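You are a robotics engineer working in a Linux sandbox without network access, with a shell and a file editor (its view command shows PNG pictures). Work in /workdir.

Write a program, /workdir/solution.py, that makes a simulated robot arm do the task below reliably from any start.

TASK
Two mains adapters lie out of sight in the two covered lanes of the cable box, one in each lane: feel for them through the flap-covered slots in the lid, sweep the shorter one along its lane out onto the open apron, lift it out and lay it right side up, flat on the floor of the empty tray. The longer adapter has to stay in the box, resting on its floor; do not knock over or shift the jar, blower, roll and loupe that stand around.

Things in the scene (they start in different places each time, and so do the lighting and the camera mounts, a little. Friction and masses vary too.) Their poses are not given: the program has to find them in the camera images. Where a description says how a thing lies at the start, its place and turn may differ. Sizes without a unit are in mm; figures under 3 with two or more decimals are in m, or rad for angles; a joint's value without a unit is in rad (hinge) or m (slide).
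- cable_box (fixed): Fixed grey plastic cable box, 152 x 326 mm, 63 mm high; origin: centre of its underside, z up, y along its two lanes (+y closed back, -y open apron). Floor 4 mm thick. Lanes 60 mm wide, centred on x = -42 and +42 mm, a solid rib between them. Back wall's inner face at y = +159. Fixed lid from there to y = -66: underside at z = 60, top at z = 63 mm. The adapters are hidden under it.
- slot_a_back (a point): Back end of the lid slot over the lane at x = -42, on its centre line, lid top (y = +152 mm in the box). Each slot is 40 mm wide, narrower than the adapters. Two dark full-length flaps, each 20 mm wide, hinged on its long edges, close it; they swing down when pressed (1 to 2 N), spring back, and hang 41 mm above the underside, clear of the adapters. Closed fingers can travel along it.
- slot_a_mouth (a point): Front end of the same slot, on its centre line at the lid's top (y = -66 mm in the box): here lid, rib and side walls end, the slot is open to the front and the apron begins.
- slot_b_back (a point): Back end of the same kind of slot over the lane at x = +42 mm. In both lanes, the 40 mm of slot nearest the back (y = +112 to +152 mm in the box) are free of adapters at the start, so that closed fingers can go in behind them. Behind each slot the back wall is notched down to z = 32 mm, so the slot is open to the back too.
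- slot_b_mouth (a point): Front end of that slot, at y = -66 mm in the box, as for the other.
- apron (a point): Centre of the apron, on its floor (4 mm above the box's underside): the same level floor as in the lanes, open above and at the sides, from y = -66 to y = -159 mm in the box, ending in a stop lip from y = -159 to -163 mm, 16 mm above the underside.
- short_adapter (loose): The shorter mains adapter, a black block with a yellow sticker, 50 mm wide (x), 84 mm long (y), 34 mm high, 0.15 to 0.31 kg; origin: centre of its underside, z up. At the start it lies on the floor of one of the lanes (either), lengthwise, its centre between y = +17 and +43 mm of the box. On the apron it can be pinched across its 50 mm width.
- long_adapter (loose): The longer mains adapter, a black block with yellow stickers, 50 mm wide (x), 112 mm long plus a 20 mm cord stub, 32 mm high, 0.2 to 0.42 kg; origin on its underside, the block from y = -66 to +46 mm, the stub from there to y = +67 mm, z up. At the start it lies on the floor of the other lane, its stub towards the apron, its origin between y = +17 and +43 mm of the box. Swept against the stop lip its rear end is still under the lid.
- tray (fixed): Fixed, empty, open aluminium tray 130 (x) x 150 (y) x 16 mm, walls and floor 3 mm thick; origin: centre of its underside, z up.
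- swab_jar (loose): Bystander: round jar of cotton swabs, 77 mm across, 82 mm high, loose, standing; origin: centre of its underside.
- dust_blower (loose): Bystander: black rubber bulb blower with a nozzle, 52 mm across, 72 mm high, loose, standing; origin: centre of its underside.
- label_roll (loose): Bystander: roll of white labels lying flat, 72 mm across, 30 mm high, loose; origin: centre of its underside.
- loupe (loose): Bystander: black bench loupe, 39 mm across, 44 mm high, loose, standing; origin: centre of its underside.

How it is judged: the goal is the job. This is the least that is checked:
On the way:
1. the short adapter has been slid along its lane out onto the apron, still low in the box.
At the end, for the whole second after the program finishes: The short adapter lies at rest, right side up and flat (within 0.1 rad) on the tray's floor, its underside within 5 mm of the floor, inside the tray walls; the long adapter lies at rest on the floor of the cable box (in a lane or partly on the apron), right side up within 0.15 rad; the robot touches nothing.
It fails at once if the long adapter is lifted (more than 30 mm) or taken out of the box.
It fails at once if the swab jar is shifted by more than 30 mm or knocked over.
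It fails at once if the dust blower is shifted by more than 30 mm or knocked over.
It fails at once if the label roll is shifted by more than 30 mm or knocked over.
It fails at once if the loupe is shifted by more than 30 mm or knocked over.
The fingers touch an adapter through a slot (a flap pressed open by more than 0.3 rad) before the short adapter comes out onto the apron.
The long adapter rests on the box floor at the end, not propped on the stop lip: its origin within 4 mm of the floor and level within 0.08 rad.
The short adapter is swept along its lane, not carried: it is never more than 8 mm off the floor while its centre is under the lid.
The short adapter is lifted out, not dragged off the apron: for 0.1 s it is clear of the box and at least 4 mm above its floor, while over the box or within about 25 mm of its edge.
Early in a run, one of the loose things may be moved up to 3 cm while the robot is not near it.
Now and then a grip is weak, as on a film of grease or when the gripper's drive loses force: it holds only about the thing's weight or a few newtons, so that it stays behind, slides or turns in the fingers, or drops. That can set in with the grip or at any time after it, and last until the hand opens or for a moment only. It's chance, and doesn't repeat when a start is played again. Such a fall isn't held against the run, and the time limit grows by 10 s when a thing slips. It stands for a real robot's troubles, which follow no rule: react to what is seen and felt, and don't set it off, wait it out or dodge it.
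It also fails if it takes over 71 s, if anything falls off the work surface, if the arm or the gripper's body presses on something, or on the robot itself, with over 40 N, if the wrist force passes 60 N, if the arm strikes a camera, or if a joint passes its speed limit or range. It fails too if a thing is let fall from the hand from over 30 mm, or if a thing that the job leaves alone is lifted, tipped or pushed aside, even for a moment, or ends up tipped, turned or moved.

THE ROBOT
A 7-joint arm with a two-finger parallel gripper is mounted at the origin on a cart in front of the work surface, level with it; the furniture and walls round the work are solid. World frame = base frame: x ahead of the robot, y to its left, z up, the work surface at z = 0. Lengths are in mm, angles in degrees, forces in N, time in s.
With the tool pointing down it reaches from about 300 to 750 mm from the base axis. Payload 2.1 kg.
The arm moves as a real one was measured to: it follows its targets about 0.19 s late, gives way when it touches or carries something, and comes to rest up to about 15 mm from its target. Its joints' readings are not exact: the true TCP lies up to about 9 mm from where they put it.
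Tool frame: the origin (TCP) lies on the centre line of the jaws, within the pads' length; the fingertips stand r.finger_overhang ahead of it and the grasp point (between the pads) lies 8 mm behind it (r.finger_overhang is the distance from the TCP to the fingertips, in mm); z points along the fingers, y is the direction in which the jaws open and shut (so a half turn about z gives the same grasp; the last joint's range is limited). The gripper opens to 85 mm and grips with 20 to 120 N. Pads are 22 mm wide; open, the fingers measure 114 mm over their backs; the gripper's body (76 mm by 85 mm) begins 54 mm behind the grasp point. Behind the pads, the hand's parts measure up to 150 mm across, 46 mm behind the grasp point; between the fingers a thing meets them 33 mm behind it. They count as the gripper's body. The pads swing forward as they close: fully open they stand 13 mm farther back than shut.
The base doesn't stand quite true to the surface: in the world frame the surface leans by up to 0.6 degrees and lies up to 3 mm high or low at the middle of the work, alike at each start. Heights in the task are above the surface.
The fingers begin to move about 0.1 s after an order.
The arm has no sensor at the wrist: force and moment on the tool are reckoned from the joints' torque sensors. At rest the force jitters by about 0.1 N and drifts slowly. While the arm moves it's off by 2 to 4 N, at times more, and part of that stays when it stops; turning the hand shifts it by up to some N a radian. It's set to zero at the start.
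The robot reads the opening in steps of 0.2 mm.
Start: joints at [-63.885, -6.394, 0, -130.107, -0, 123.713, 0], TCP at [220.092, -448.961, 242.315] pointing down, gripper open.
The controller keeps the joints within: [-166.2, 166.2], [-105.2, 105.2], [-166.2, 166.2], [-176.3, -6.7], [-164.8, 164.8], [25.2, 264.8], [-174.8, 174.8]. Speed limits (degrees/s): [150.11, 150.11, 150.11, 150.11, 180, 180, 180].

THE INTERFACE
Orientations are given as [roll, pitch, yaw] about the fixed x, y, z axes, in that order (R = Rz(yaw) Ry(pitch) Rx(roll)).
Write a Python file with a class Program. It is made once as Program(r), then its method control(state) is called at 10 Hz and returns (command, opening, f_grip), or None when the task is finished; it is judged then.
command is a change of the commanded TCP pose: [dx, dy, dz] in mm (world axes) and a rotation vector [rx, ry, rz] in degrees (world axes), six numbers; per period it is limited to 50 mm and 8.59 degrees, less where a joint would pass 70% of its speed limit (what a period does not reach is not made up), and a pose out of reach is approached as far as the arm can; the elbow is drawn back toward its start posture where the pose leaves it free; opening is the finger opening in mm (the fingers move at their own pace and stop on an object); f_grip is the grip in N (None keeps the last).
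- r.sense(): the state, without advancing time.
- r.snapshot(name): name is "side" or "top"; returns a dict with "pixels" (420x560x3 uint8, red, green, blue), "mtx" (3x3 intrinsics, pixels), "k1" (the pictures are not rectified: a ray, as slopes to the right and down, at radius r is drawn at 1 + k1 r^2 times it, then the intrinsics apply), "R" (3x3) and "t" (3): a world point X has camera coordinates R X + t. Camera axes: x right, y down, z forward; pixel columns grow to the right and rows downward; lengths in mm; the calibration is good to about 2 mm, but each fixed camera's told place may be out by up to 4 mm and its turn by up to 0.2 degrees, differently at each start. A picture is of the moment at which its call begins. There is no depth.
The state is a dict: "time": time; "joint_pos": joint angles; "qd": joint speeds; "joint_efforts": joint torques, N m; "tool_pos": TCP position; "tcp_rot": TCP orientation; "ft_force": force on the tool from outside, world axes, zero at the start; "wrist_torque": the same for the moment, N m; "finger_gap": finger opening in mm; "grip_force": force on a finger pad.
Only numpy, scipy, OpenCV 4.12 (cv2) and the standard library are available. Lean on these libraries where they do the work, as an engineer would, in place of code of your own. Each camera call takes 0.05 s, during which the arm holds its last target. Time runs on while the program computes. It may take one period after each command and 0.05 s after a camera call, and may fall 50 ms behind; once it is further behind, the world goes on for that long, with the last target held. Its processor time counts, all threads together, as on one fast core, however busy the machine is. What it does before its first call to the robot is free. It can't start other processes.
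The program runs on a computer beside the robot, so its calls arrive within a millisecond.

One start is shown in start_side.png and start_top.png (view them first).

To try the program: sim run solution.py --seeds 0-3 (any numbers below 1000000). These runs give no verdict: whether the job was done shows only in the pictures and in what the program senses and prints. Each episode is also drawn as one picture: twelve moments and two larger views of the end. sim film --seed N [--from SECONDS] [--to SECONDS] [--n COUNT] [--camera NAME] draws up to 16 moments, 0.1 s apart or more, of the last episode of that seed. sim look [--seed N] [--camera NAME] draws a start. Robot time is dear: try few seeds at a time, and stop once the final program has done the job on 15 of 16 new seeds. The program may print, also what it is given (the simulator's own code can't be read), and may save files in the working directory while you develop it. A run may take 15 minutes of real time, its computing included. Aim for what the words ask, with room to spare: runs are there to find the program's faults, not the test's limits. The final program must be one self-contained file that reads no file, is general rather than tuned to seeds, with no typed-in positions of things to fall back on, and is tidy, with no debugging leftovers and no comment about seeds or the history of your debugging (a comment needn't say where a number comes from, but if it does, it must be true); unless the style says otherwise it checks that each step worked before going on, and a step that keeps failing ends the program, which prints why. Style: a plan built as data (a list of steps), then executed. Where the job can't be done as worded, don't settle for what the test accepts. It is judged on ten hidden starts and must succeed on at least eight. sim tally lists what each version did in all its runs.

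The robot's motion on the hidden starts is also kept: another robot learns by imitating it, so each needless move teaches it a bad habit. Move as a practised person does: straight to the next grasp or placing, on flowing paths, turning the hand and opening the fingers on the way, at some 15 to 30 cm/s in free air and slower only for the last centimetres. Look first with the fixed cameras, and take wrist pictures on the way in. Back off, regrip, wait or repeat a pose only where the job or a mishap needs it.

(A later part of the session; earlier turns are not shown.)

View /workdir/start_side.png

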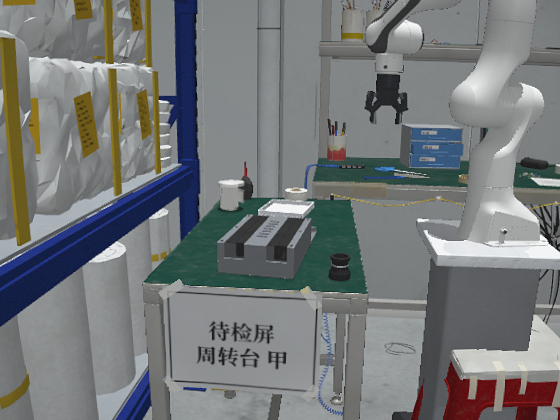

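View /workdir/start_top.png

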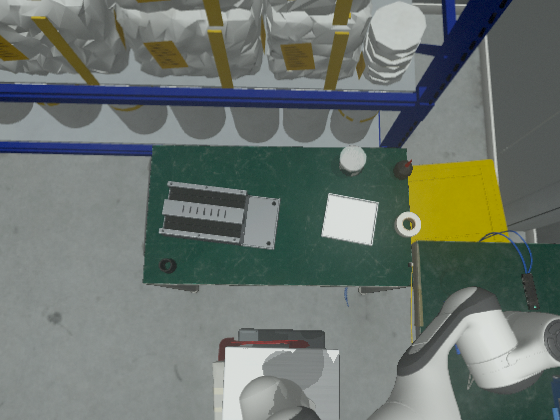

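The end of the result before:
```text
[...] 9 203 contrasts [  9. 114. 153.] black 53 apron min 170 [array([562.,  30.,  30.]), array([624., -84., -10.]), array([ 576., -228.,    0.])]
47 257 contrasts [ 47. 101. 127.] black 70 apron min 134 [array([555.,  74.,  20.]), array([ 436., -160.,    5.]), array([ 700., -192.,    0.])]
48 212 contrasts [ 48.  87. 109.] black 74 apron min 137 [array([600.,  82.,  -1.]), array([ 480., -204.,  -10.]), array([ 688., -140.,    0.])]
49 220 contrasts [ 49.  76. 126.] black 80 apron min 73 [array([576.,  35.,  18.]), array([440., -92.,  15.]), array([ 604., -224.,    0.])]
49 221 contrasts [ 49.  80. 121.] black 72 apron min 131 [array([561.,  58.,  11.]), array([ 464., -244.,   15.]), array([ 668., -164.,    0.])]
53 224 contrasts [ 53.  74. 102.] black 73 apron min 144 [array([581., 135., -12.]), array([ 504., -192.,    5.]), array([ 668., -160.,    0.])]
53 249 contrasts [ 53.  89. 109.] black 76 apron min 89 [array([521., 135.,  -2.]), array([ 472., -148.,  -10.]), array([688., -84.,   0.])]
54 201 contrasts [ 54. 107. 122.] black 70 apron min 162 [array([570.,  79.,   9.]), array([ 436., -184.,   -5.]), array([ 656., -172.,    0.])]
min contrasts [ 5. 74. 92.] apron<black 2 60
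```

```bash
cd /workdir && cat solution.py && cat dev/dim.py
```

```text
"""Feel out the shorter of two hidden adapters, sweep it onto the apron and lay it in the tray.

Closed fingers go down a slot, jaws along the lane, and slide forward. The flaps that they hold open
show the adapter's front end, so the place at which the fingers move it gives its length. The touch
of the stop lip gives the length once more before anything is lifted.

Lengths are in mm, angles in degrees, forces in N. Places are in the world as the top camera sees it.
"""
import itertools
from collections import Counter, deque, namedtuple

import cv2
import numpy as np
from scipy import interpolate, optimize
from scipy.spatial.transform import Rotation

cv2.setNumThreads(1)

DT = 0.1
UP = np.array([0.0, 0.0, 1.0])

# The box, in its own frame, and the other things.
LANE_X = 42.0
BOX_HALF_WIDTH, LID_Z = 76.0, 63.0
BACK_Y, ENTRY_Y, MOUTH_Y, LIP_Y = 163.0, 132.0, -66.0, -159.0
SHORT_WIDTH, SHORT_LENGTH, SHORT_HEIGHT = 50.0, 84.0, 34.0
LONG_LENGTH, LONG_WITH_STUB = 112.0, 133.0
LENGTH_LIMIT = (SHORT_LENGTH + LONG_LENGTH) / 2
TRAY_INSIDE = np.array([62.0, 72.0])
JAR_RADIUS = 39.0

# The hand.
FINGER_THICKNESS = 8.5
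KNUCKLE_OVERHANG, KNUCKLE_HALF_DEPTH = 33.0, 20.0
RELEASE_OPENING = 66.0
GRIP = 60.0

# Heights of the TCP.
PINCH_Z = 25.0          # fingertips just above lip and tray walls
SWEEP_Z = 33.0          # fingertips well behind the adapter, finger links above the flaps
FLAP_FREE_Z = 68.0      # the flaps can no longer wedge the fingers
CARRY_Z = 68.0          # the held adapter clears lip, tray walls and long adapter
ABOVE_LID_Z = 92.0
TRAVEL_Z = 135.0


class Failure(Exception):
    """The job cannot go on."""


# ---------------------------------------------------------------- geometry

class Frame:
    """An upright pose on the work surface."""

    def __init__(self, x, y, yaw):
        self.origin, self.yaw = np.array([x, y, 0.0]), float(yaw)
        c, s = np.cos(np.radians(yaw)), np.sin(np.radians(yaw))
        self.axes = np.array([[c, -s, 0], [s, c, 0], [0, 0, 1]])

    def world(self, points):
        return np.asarray(points, float) @ self.axes.T + self.origin

    def local(self, points):
        return (np.asarray(points, float) - self.origin) @ self.axes

    def shifted(self, x, y):
        return Frame(*self.world([x, y, 0])[:2], self.yaw)


def grid(xs, ys, z):
    x, y = np.meshgrid(xs, ys, indexing="ij")
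    return np.stack([x, y, np.full(x.shape, float(z))], -1)


def lattice(*values):
    return np.array(list(itertools.product(*values)), float)


def at_height(point, z):
    return np.array([point[0], point[1], z])


def outside_by(points, half_size):
    """Distance of points from a rectangle round the origin."""
    return np.linalg.norm(np.maximum(np.abs(points[..., :2]) - half_size, 0), axis=-1)


def from_lid(box, points):
    """Distance of points from the covered part of the box, seen from above."""
    middle = [0, (BACK_Y + MOUTH_Y) / 2, 0]
    return outside_by(box.local(points) - middle, [BOX_HALF_WIDTH, (BACK_Y - MOUTH_Y) / 2])


SHORT_CORNERS = lattice((-1, 1), (-1, 1), (0,)) * [SHORT_WIDTH / 2, SHORT_LENGTH / 2, 0]


def knuckle_room(frame, opening, jar):
    """Room between the jar and a hand that straddles an adapter lying at frame."""
    return outside_by(frame.local(jar), [opening / 2 + KNUCKLE_OVERHANG, KNUCKLE_HALF_DEPTH]) - JAR_RADIUS


def carrying_route(start, end, box, jar):
    """Poses (x, y, yaw) of the shortest way, with at most one bend, that keeps off the jar and the lid."""
    share = np.linspace(0, 1, 9)[1:, None]

    def cost(route):
        poses = np.vstack([a + share * (b - a) for a, b in zip(route, route[1:])])
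        frames = [Frame(*pose) for pose in poses]
        jar_room = outside_by(np.array([f.local(jar) for f in frames]), [40, 46]).min() - JAR_RADIUS
        lid_room = from_lid(box, np.array([f.world(SHORT_CORNERS) for f in frames])).min()
        length = np.linalg.norm(np.diff(route, axis=0)[:, :2], axis=1).sum()
        return length + 20 * (max(0, 25 - jar_room) + max(0, 10 - lid_room))

    straight = np.array([start, end])
    if cost(straight) < np.linalg.norm((end - start)[:2]) + 40:
        return straight[1:]
    bends = (start + end) / 2 + lattice(range(-100, 101, 20), range(-100, 101, 20), (0,))
    return min([straight] + [np.array([start, bend, end]) for bend in bends], key=cost)[1:]


# ---------------------------------------------------------------- seeing

class Picture:
    """A camera picture whose colour channels can be read at world points."""

    def __init__(self, shot):
        self.mtx, self.k1, self.R, self.t = (shot[key] for key in ("mtx", "k1", "R", "t"))
        self.eye = -self.R.T @ self.t
        red, green, blue = cv2.split(shot["pixels"].astype(np.float32))
        self.white = np.minimum(np.minimum(red, green), blue)
        self.value = np.maximum(np.maximum(red, green), blue)
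        self.green = green - red

    def project(self, points):
        camera = points @ self.R.T + self.t
        ray = camera[..., :2] / camera[..., 2:]
        ray = ray * (1 + self.k1 * (ray ** 2).sum(-1, keepdims=True))
        return ray * np.diag(self.mtx)[:2] + self.mtx[:2, 2]

    def sample(self, channel, points):
        pixels = self.project(points).astype(np.float32)
        return cv2.remap(channel, pixels, None, cv2.INTER_LINEAR, borderMode=cv2.BORDER_REPLICATE)

    def across_and_up(self, point):
        """Two directions in which this camera, looking from the side, sees a point move."""
        across = np.cross(point - self.eye, UP)
        return np.array([across / np.linalg.norm(across), UP])


def match_rectangles(pic, channel, z, rectangles, yaws, step=4.0):
    """Contrast and pose of the best match for painted (x0, x1, y0, y1, level) rectangles at height z."""
    xs, ys = np.arange(200, 860, step), np.arange(-520, 520, step)
    plan = pic.sample(channel, grid(xs, ys, z))
    matches = []
    for yaw in yaws:
        shapes = [Frame(0, 0, yaw).world([[a, c, 0], [b, c, 0], [b, d, 0], [a, d, 0]])[:, :2] / step
                  for a, b, c, d, _ in rectangles]
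        half = np.ceil(np.abs(np.vstack(shapes)).max(0)).astype(int)
        kernel = np.full(2 * half + 1, np.nan, np.float32)
        for shape, (*_, level) in zip(shapes, rectangles):
            cv2.fillConvexPoly(kernel, np.round((shape + half)[:, ::-1] * 16).astype(np.int32), level, shift=4)
        kernel = np.nan_to_num(kernel - np.nanmean(kernel))
        scores = cv2.matchTemplate(plan, 2 * kernel / np.abs(kernel).sum(), cv2.TM_CCORR)
        _, score, _, (column, row) = cv2.minMaxLoc(scores)
        matches.append((score, (xs[row + half[0]], ys[column + half[1]], yaw)))
    return max(matches)


def edge(start, end, to_bright, count):
    """Pairs of points on the dark and on the bright side of a straight edge."""
    line = np.linspace(start, end, count)
    return np.stack([line - to_bright, line + to_bright], 1)


def fit_edges(pic, channel, place, guesses):
    """Contrast and parameters of the best fit of the point pairs place(parameters) to the picture."""
    def cost(parameters):
        dark, bright = pic.sample(channel, place(parameters)).T
        return np.mean(dark - bright)

    guess = min(guesses, key=cost)
    options = dict(initial_simplex=np.vstack([guess, guess + np.eye(len(guess))]),
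                   xatol=0.05, fatol=0.05, maxfev=200)
    fit = optimize.minimize(cost, guess, method="Nelder-Mead", options=options)
    return -fit.fun, fit.x


BOX_PATTERN = [(-90, 90, -175, 175, 0), (-76, 76, -163, 163, 1), (-62, -22, -66, 152, 0), (22, 62, -66, 152, 0)]
TRAY_PATTERN = [(-85, 85, -95, 95, 0), (-65, 65, -75, 75, 1)]
JAR_PATTERN = [(-55, 55, -55, 55, 0), (-37, 37, -18, 18, 1), (-18, 18, -37, 37, 1), (-29, 29, -29, 29, 1)]
SLOT_EDGES = [edge((x, -55, LID_Z), (x, 145, LID_Z), (side, 0, 0), 25)
              for x, side in ((-62, -2), (-22, 2), (22, -2), (62, 2))]
BOX_FROM_ABOVE = np.vstack(SLOT_EDGES + [edge((-18, BACK_Y, LID_Z), (18, BACK_Y, LID_Z), (0, -2, 0), 14),
                                         edge((-65, -163, 16), (65, -163, 16), (0, 2, 0), 14)])
BOX_FROM_BEHIND = np.vstack(SLOT_EDGES + [edge((-70, BACK_Y, 0), (70, BACK_Y, 0), 2 * UP, 50),
                                          edge((-18, BACK_Y, LID_Z), (18, BACK_Y, LID_Z), 2 * UP, 15)])


def find_box(top):
    _, rough = match_rectangles(top, top.white, LID_Z, BOX_PATTERN, range(-44, 45, 4))
    guesses = rough + lattice((-3, 0, 3), range(-4, 5, 2), range(-2, 3))
    contrast, pose = fit_edges(top, top.white, lambda p: Frame(*p).world(BOX_FROM_ABOVE), guesses)
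    return Frame(*pose) if contrast > 30 else None


def find_tray(top):
    contrast, pose = match_rectangles(top, np.minimum(top.white, 150), 12, TRAY_PATTERN, range(-90, 90, 5))
    return Frame(*pose) if contrast > 55 else None


def find_jar(top):
    solid = cv2.morphologyEx(top.white, cv2.MORPH_OPEN, cv2.getStructuringElement(cv2.MORPH_ELLIPSE, (13, 13)))
    contrast, pose = match_rectangles(top, solid, 78, JAR_PATTERN, [0])
    return at_height(pose, 0) if contrast > 50 else None


def black_level(top, box):
    """The brightness below which something is as black as the flaps and adapters, in this light."""
    flaps = box.world(grid([-50, -34, 34, 50], np.arange(-50, 145, 4), LID_Z))
    return np.median(top.sample(top.white, flaps)) + 24


def side_camera_shift(side, box):
    """How far the side camera sees the box from where the top camera does."""
    axes = side.across_and_up(box.world([0, ENTRY_Y, 0]))
    pairs = box.world(BOX_FROM_BEHIND)
    steps = range(-18, 19, 2)
    contrast, shift = fit_edges(side, side.white, lambda p: pairs + p @ axes, lattice(steps, steps))
    return shift @ axes if contrast > 12 else None


def hand_shift(side, tcp, rotation):
    """How far the side camera sees the gripper's black barrel from where the joints put it."""
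    axis = -rotation.as_matrix()[:, 2]
    axes = side.across_and_up(tcp)
    across, towards_camera = axes[0], np.cross(axes[0], UP)
    flanks = [edge(tcp + 122 * axis + 37.5 * out, tcp + 155 * axis + 37.5 * out, 2 * out, 12)
              for out in (across, -across)]
    rim = tcp + 161 * axis + 35.5 * towards_camera
    pairs = np.vstack(flanks + [edge(rim - 18 * across, rim + 18 * across, 2 * UP, 12)])
    steps = range(-20, 21, 2)
    contrast, shift = fit_edges(side, np.minimum(side.value, 100), lambda p: pairs + p @ axes,
                                lattice(steps, steps))
    return shift @ axes if contrast > 15 else None


def front_end(top, box, x, black):
    """The y in the box at which an adapter begins, seen between the open flaps of the slot at x."""
    ys = np.arange(LIP_Y + 10, 50)
    strip = top.sample(top.white, box.world(grid(x + np.arange(-7, 8), ys, 37)))
    dark = np.percentile(strip, 80, axis=0) < black
    runs = np.lib.stride_tricks.sliding_window_view(dark, 10).all(1)
    return ys[runs.argmax()] if runs.any() else None


def find_adapter(top, box, near, black):
    """Pose and width of the dark block near a point that is most like the short adapter, or None.

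    Its top may be in shadow or may shine, so several thresholds are tried.
    """
    step, z = 1.5, 21.0
    offsets = np.arange(-180, 180, step)
    points = grid(near[0] + offsets, near[1] + offsets, z)
    white = cv2.medianBlur(top.sample(top.white, points), 5)
    possible = cv2.medianBlur(top.sample(top.green, points), 5) < 9
    for height in (0, LID_Z):
        on_sight_line = top.eye + (points - top.eye) * (top.eye[2] - height) / (top.eye[2] - z)
        possible &= from_lid(box, on_sight_line) > 3
    blocks = []
    for threshold in black + np.array([-18, -8, 2, 14, 30, 50]):
        mask = cv2.morphologyEx((possible & (white < threshold)).astype(np.uint8), cv2.MORPH_OPEN, np.ones((9, 9)))
        for contour in cv2.findContours(mask, cv2.RETR_EXTERNAL, cv2.CHAIN_APPROX_SIMPLE)[0]:
            rectangle = cv2.minAreaRect(contour)
            corners = cv2.boxPoints(rectangle)[:, ::-1] * step + points[0, 0, :2]
            across, along = sorted(np.diff(corners[:3], axis=0), key=np.linalg.norm)
            frame = Frame(*corners.mean(0), np.degrees(np.arctan2(along[1], along[0])) + 90)
            eye = frame.local(top.eye)
            flanks = SHORT_HEIGHT * np.abs(eye[:2]) / eye[2]
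            width, length = np.linalg.norm([across, along], axis=1) + step - flanks
            unfilled = 1 - cv2.contourArea(contour) / max(np.prod(rectangle[1]), 1)
            if 28 < width < 62 and abs(length - SHORT_LENGTH) < 10 and unfilled < 0.2:
                misfit = abs(width - SHORT_WIDTH) + abs(length - SHORT_LENGTH) + 60 * unfilled
                blocks.append((misfit + 0.05 * np.linalg.norm(frame.origin - near), frame, width))
    return min(blocks, key=lambda block: block[0])[1:] if blocks else None


# ---------------------------------------------------------------- moving

# The arm's links (modified Denavit-Hartenberg a and d in m, alpha in degrees), and a rough model
# of its controller's springs and its joints' friction (SI units).
LINKS = [(0, 0.333, 0), (0, 0, -90), (0, 0.316, 90), (0.0825, 0, 90),
         (-0.0825, 0.384, -90), (0, 0, 90), (0.088, 0, 90)]
FLANGE, TCP = 0.107, 0.269
FLANGE_SPRINGS = np.diag([300, 300, 300, 13, 13, 13])
JOINT_SPRINGS = np.diag([40, 30, 50, 25, 35, 25, 10])
FRICTION = np.array([0.85, 0.94, 0.68, 0.68, 0.72, 0.72, 0.34])
SI = np.array([1e-3] * 3 + [np.pi / 180] * 3)


def pointing_down(yaw):
    return Rotation.from_euler("xyz", [180, 0, yaw], degrees=True)


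def jacobians(joints):
    """Jacobians of the flange and of the TCP."""
    origin, axes, hinges = np.zeros(3), np.eye(3), []
    for (a, d, alpha), angle in zip(LINKS, joints):
        origin = origin + a * axes[:, 0]
        axes = axes @ Rotation.from_euler("XZ", [alpha, angle], degrees=True).as_matrix()
        origin = origin + d * axes[:, 2]
        hinges.append((origin, axes[:, 2]))
    origins, spins = np.transpose(hinges, (1, 0, 2))
    return [np.hstack([np.cross(spins, origin + ahead * axes[:, 2] - origins), spins]).T for ahead in (FLANGE, TCP)]


class Arm:
    """Leads the downward-pointing hand along straight legs, rounded by a moving average.

    A pose is (x, y, z, yaw). Friction and load keep the arm off its targets: the command leads by
    what friction takes, and the remaining error is summed into a trim. move and wait yield one
    command a period, and return whether their until condition was met.
    """
    SMOOTHING = 4       # periods in the moving average
    LAG = 0.3           # s from a command to the arm's being there
    GAIN = 0.2          # share of the error that goes into the trim each period
    TURN_RATE = 72.0    # degrees/s
    REVERSAL = 0.25     # degrees of a joint's travel over which its friction builds up

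    def __init__(self, state):
        self.forces = deque(maxlen=3)
        self.update(state)
        self.bias, self.trim, self.tilt_trim = np.zeros(3), np.zeros(3), np.zeros(3)
        self.sent_pos, self.sent_rotation = self.pos, self.rotation
< truncated lines 335-439 >
..."adapter slipped out": "look_back", "no floor felt": "look_back"}),
    Step("look_back", {"adapter not seen": "look_back", "adapter is not in the tray": "straddle"}),
]
MAX_SETBACKS = 4


class Program:
    def __init__(self, r):
        self.r = r
        self.arm = Arm(r.sense())
        self.box = self.tray = self.jar = self.black = self.side_shift = None
        self.lane = None            # x in the box of the lane being worked on
        self.entry_y = ENTRY_Y
        self.fronts = {}            # lane: y in the box of its adapter's front end
        self.adapter = None         # Frame of the short adapter once it is out of its lane
        self.commands = self.execute(PLAN)

    def control(self, state):
        self.arm.update(state)
        try:
            return next(self.commands, None)
        except Failure as failure:
            print(f"Stopped: {failure}.")
            return None

    def execute(self, plan):
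        actions = [step.action for step in plan]
        setbacks = Counter()
        index = 0
        while index < len(plan):
            step = plan[index]
            finding = yield from getattr(self, step.action)()
            if finding is None:
                index += 1
                continue
            print(f"{self.arm.state['time']:.1f} s, {step.action}: {finding}")
            setbacks[step.action] += 1
            if setbacks[step.action] >= MAX_SETBACKS:
                raise Failure(f"{step.action} keeps failing, {finding}")
            index = actions.index(step.otherwise[finding])
        print("Done: the short adapter lies in the tray.")

    # ------------------------------------------------------------ steps

    def survey(self):
        """Find the box, the tray and the jar before moving."""
        top, side = self.picture("top"), self.picture("side")
        self.box, self.tray, self.jar = find_box(top), find_tray(top), find_jar(top)
        self.side_shift = side_camera_shift(side, self.box) if self.box else None
        if self.side_shift is None or self.tray is None or self.jar is None:
            yield from self.arm.wait(0.3)
            return "box, tray or jar not seen"
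        self.black = black_level(top, self.box)
        self.lane = np.copysign(LANE_X, self.box.local(self.arm.pos)[0])

    def enter_slot(self):
        """Take the closed fingers down through the flaps, behind the adapter."""
        arm = self.arm
        arm.opening = 0
        if arm.pos[2] > TRAVEL_Z:
            yield from arm.move(self.in_lane(self.entry_y - 45, TRAVEL_Z), 280, self.box.yaw)
            self.sight_hand()
        yield from arm.move(self.in_lane(self.entry_y, ABOVE_LID_Z + 8), 170, self.box.yaw)
        yield from arm.move(self.in_lane(self.entry_y, LID_Z + 21), 80)
        yield from arm.wait(1.2, lambda: abs(self.box.local(arm.pos)[0] - self.lane) < 4)
        landed = arm.feels(UP, 16)
        yield from arm.move(self.in_lane(self.entry_y, SWEEP_Z), 70, until=landed)
        yield from arm.wait(1.0, lambda: landed() or arm.pos[2] < SWEEP_Z + 9)
        if arm.pos[2] < SWEEP_Z + 9:
            return None
        arm.halt()
        if arm.pos[2] < LID_Z:  # on an adapter, not on the lid
            self.entry_y = ENTRY_Y + 12
            yield from self.leave_slot()
        else:
            yield from arm.move(at_height(arm.aim, ABOVE_LID_Z + 8), 100)
        yield from arm.wait(0.4)
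        self.sight_hand()
        return "fingers did not get down the slot"

    def feel_length(self):
        """Slide up through where only the long adapter can be touched, and see whether it gives way."""
        arm = self.arm
        front = None if self.fronts else self.see_front_end()
        if front is None:       # the other lane has told, or the stop lip will
            return None
        self.fronts[self.lane] = front
        goal = self.in_lane(min(front + SHORT_LENGTH + FINGER_THICKNESS, self.hand_y()), SWEEP_Z)
        stopped = arm.feels(self.box.axes[:, 1], 15)
        for reach in (LONG_WITH_STUB - 8, SHORT_LENGTH + 10):
            def there():
                return stopped() or self.hand_y() - FINGER_THICKNESS < front + reach

            yield from arm.move(goal, 70, until=there)
            yield from arm.wait(1.0, there)
            rear = self.hand_y() - FINGER_THICKNESS
            pushed = self.see_front_end()
            if pushed is not None and pushed < front - 3 and rear - pushed > LENGTH_LIMIT:
                self.fronts[self.lane] = pushed
                return (yield from self.give_up_lane())

    def sweep_out(self):
        """Push the adapter along its lane until the stop lip is felt."""
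        arm, backwards = self.arm, self.box.axes[:, 1]
        stop_y = LIP_Y + SHORT_LENGTH + FINGER_THICKNESS
        stopped = arm.feels(backwards, 12)
        yield from arm.move(self.in_lane(min(stop_y + 18, self.hand_y()), SWEEP_Z), 130, until=stopped)
        if not stopped():
            stopped = arm.feels(backwards, 6)
            yield from arm.move(self.in_lane(stop_y - 45, SWEEP_Z), 45, until=stopped)
        if not stopped():
            raise Failure("no adapter came up against the stop lip")
        arm.halt()
        length = self.hand_y() - FINGER_THICKNESS - LIP_Y
        if length > LONG_WITH_STUB + 12:
            yield from arm.wait(0.4)
            return "adapter sticks"
        self.fronts[self.lane] = LIP_Y
        if length > LENGTH_LIMIT:
            return (yield from self.give_up_lane())
        # The touch also tells where along the lane the hand really is.
        arm.set_bias(arm.bias + backwards * (SHORT_LENGTH - length))
        arm.halt()
        self.adapter = self.box.shifted(self.lane, LIP_Y + SHORT_LENGTH / 2)
        yield from self.leave_slot()
        seen = self.see_adapter()
        if seen and np.linalg.norm(seen[0].origin - self.adapter.origin) < 20:
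            self.adapter = seen[0]

    def straddle(self):
        """Turn and open the hand on the way, and bring the fingers down on either side of the adapter."""
        arm = self.arm
        hold, opening = self.choose_hold()
        above = at_height(hold.origin, ABOVE_LID_Z)
        yaw = arm.nearest_yaw(hold.yaw + 90)
        yield from arm.move((arm.aim + above) / 2, 200, (arm.yaw + yaw) / 2)
        arm.opening = opening
        yield from arm.move(above, 200, yaw)
        yield from arm.move(at_height(above, PINCH_Z + 28), 130)
        room = (opening - SHORT_WIDTH) / 2
        yield from arm.wait(1.5, lambda: np.linalg.norm(arm.pos - arm.aim) < 3 * room
                            and abs(hold.local(arm.pos)[0]) < room / 3)
        landed = arm.feels(UP, 8)
        yield from arm.move(at_height(above, PINCH_Z), 70, until=landed)
        yield from arm.wait(1.0, lambda: landed() or arm.pos[2] < PINCH_Z + 4)
        if landed():
            arm.halt()
            if arm.pos[2] > PINCH_Z + 6:
                return "fingers landed on something"

    def pinch(self):
        """Close across the adapter's width."""
        arm = self.arm
        arm.opening = 0
        firm = yield from arm.wait(0.8, lambda: arm.gap < SHORT_WIDTH + 4 and arm.state["grip_force"] > GRIP / 2)
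        if abs(arm.gap - SHORT_WIDTH) > 6:
            return "adapter is not between the pads"
        if not firm:
            yield from self.let_go()
            return "grip is weak"

    def carry(self):
        """Lift the adapter clear of the lip and take it, low, to above the tray."""
        arm = self.arm
        place = self.choose_place()
        route = carrying_route(np.append(arm.aim[:2], arm.yaw - 90),
                               np.append(place.origin[:2], arm.nearest_yaw(place.yaw + 90) - 90), self.box, self.jar)
        caught = arm.feels(-UP, 14)
        yield from arm.move(at_height(arm.aim, CARRY_Z), 130, until=self.hand_is_empty)
        yield from arm.wait(1.0, lambda: self.hand_is_empty() or caught() or arm.pos[2] > PINCH_Z + 25)
        if caught():            # its rear end is under the lid
            arm.halt()
            yield from arm.move(arm.aim - 20 * self.box.axes[:, 1], 60)
            yield from arm.move(at_height(arm.aim, CARRY_Z), 100)
        speed = 200 if len(route) == 1 else 160
        for x, y, yaw in route:
            heading = at_height([x, y], CARRY_Z) - arm.aim
            heading /= max(np.linalg.norm(heading), 1)
            blocked = arm.feels(-heading, 12)
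            if (yield from arm.move([x, y, CARRY_Z], speed, yaw + 90, lambda: self.hand_is_empty() or blocked())):
                arm.halt()
                return "adapter slipped out" if self.hand_is_empty() else "adapter ran into something"

    def set_down(self):
        """Lower the adapter until the floor is felt."""
        arm = self.arm
        yield from arm.wait(0.8, lambda: self.hand_is_empty() or np.linalg.norm((arm.pos - arm.aim)[:2]) < 30)
        landed = arm.feels(UP, 6)

        def over():
            return self.hand_is_empty() or (landed() and arm.pos[2] < CARRY_Z - 2)

        yield from arm.move(at_height(arm.aim, PINCH_Z + 14), 90, until=over)
        felt = yield from arm.move(at_height(arm.aim, PINCH_Z - 35), 35, until=over)
        arm.halt()
        if self.hand_is_empty():
            return "adapter slipped out"
        if not felt:
            return "no floor felt"

    def look_back(self):
        """Let go, withdraw out of the top camera's way and see where the adapter lies."""
        arm = self.arm
        if arm.opening == 0:
            self.adapter = Frame(*arm.pos[:2], arm.yaw - 90)
            yield from self.let_go()
        if arm.aim[2] < TRAVEL_Z - 1:
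            yield from arm.move(at_height(arm.aim, TRAVEL_Z - 25), 170)
            aside = 165
        else:
            aside = 70
        yield from arm.move(at_height(arm.aim + aside * self.box.axes[:, 1], TRAVEL_Z), 250)
        yield from arm.wait(0.5)
        seen = self.see_adapter()
        if seen is None:
            return "adapter not seen"
        self.adapter, width = seen
        if width < (SHORT_WIDTH + SHORT_HEIGHT) / 2:
            raise Failure("the adapter has fallen on its side")
        if np.any(np.abs(self.tray.local(self.adapter.world(SHORT_CORNERS))[:, :2]) > TRAY_INSIDE - 3):
            return "adapter is not in the tray"

    # ------------------------------------------------------------ parts of steps

    def leave_slot(self):
        """Back out on a ramp: the flaps wedge fingers that are pulled straight up."""
        arm = self.arm
        for _ in range(MAX_SETBACKS):
            y, z = self.hand_y(), arm.pos[2]
            ramp_end = y + 10 + 2.2 * max(FLAP_FREE_Z - z, 15)
            wedged = arm.feels(-UP - self.box.axes[:, 1], 30)
            yield from arm.move(self.in_lane(y + 10, z), 100)
            yield from arm.move(self.in_lane(ramp_end, FLAP_FREE_Z), 150, until=wedged)
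            yield from arm.move(self.in_lane(ramp_end + 24, ABOVE_LID_Z), 150, until=wedged)
            yield from arm.wait(1.0, lambda: wedged() or arm.pos[2] > FLAP_FREE_Z)
            if arm.pos[2] > FLAP_FREE_Z and not wedged():
                return
            arm.halt()
            yield from arm.move(arm.aim + 10 * self.box.axes[:, 1] - 4 * UP, 60)
            yield from arm.wait(0.3)
        raise Failure("the fingers are wedged in the flaps")

    def give_up_lane(self):
        self.arm.halt()
        yield from self.leave_slot()
        self.lane, self.entry_y = -self.lane, ENTRY_Y
        return "adapter is too long"

    def let_go(self):
        self.arm.opening = RELEASE_OPENING
        if not (yield from self.arm.wait(2.0, lambda: self.arm.gap > SHORT_WIDTH + 8)):
            raise Failure("the hand does not open")

    def choose_hold(self):
        """The most central hold and widest opening that keep the hand off the jar and the long adapter."""
        beside_long = self.fronts.get(-self.lane, 0) < MOUTH_Y - 25
        options = [(self.adapter.shifted(0, along), opening) for along in (0, 10, -10)
                   for opening in ((68, 64) if beside_long else (80, 72, 66))]
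        return max(options, key=lambda option: min(10, knuckle_room(*option, self.jar)))

    def choose_place(self):
        """Where the hand goes to lay the adapter as near to the tray's middle as the jar allows."""
        spots = sorted(lattice((0, -15, 15), (0, -12, 12)), key=np.linalg.norm)
        return max((self.tray.shifted(*spot) for spot in spots),
                   key=lambda place: min(15, knuckle_room(place, RELEASE_OPENING, self.jar)))

    def picture(self, camera):
        picture = Picture(self.r.snapshot(camera))
        self.arm.update(self.r.sense())
        return picture

    def sight_hand(self):
        """Correct the hand's place against the box, both as the side camera sees them."""
        tcp, rotation = self.arm.state["tool_pos"], self.arm.rotation
        shift = hand_shift(self.picture("side"), tcp, rotation)
        if shift is not None:
            self.arm.set_bias(shift - self.side_shift)

    def see_front_end(self):
        x = self.box.local(self.arm.pos)[0]
        return front_end(self.picture("top"), self.box, x, self.black)

    def see_adapter(self):
        """Look for the short adapter, and note where the jar stands now."""
        top = self.picture("top")
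        jar = find_jar(top)
        if jar is not None and np.linalg.norm(jar - self.jar) < 45:
            self.jar = jar
        return find_adapter(top, self.box, self.adapter.origin, self.black)

    def in_lane(self, y, z):
        return self.box.world([self.lane, y, z])

    def hand_y(self):
        return self.box.local(self.arm.pos)[1]

    def hand_is_empty(self):
        return self.arm.gap < SHORT_WIDTH - 8
import sys,pickle,glob; sys.path.insert(0,'/workdir')
import solution as S
from solution import *
np.set_printoptions(precision=0,suppress=True,linewidth=200)
rec=[]
for fn in ('fit_edges','match_rectangles'):
    def w(*a,f=getattr(S,fn),**k): r=f(*a,**k); rec.append(r); return r
    setattr(S,fn,w)
def rep(n,top,side=None,st=None):
    rec.clear(); top=Picture(top); find_box(top); B=Frame(*rec[1][1]); find_tray(top); find_jar(top)
    if side: side=Picture(side); side_camera_shift(side,B); hand_shift(side,st['tool_pos'],Rotation.from_euler('xyz',st['tcp_rot'],degrees=True))
    ap=top.sample(top.white,B.world(grid(np.arange(-45,46,5),np.arange(-150,-72,3),4)))
    return (round(rec[1][0]),n,'contrasts',np.array([r[0] for r in rec[1:]]),'black',round(black_level(top,B)),'apron min',round(np.percentile(ap,3)),[np.array(r[1]) for r in rec[1:]])
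d=pickle.load(open('dev/cap_36.pkl','rb')); print(*rep(111,d['top'],d['side'],d['state']))
R=[rep(f[-7:-4],dict(d['top'],pixels=cv2.resize(cv2.imread(f),(560,420))[...,::-1])) for f in glob.glob('dev/looks/*')]
for r in sorted(R,key=lambda r:r[:2])[:12]: print(*r)
print('min contrasts',np.min([r[3] for r in R],0),'apron<black',sum(r[7]<r[5] for r in R),len(R))
```

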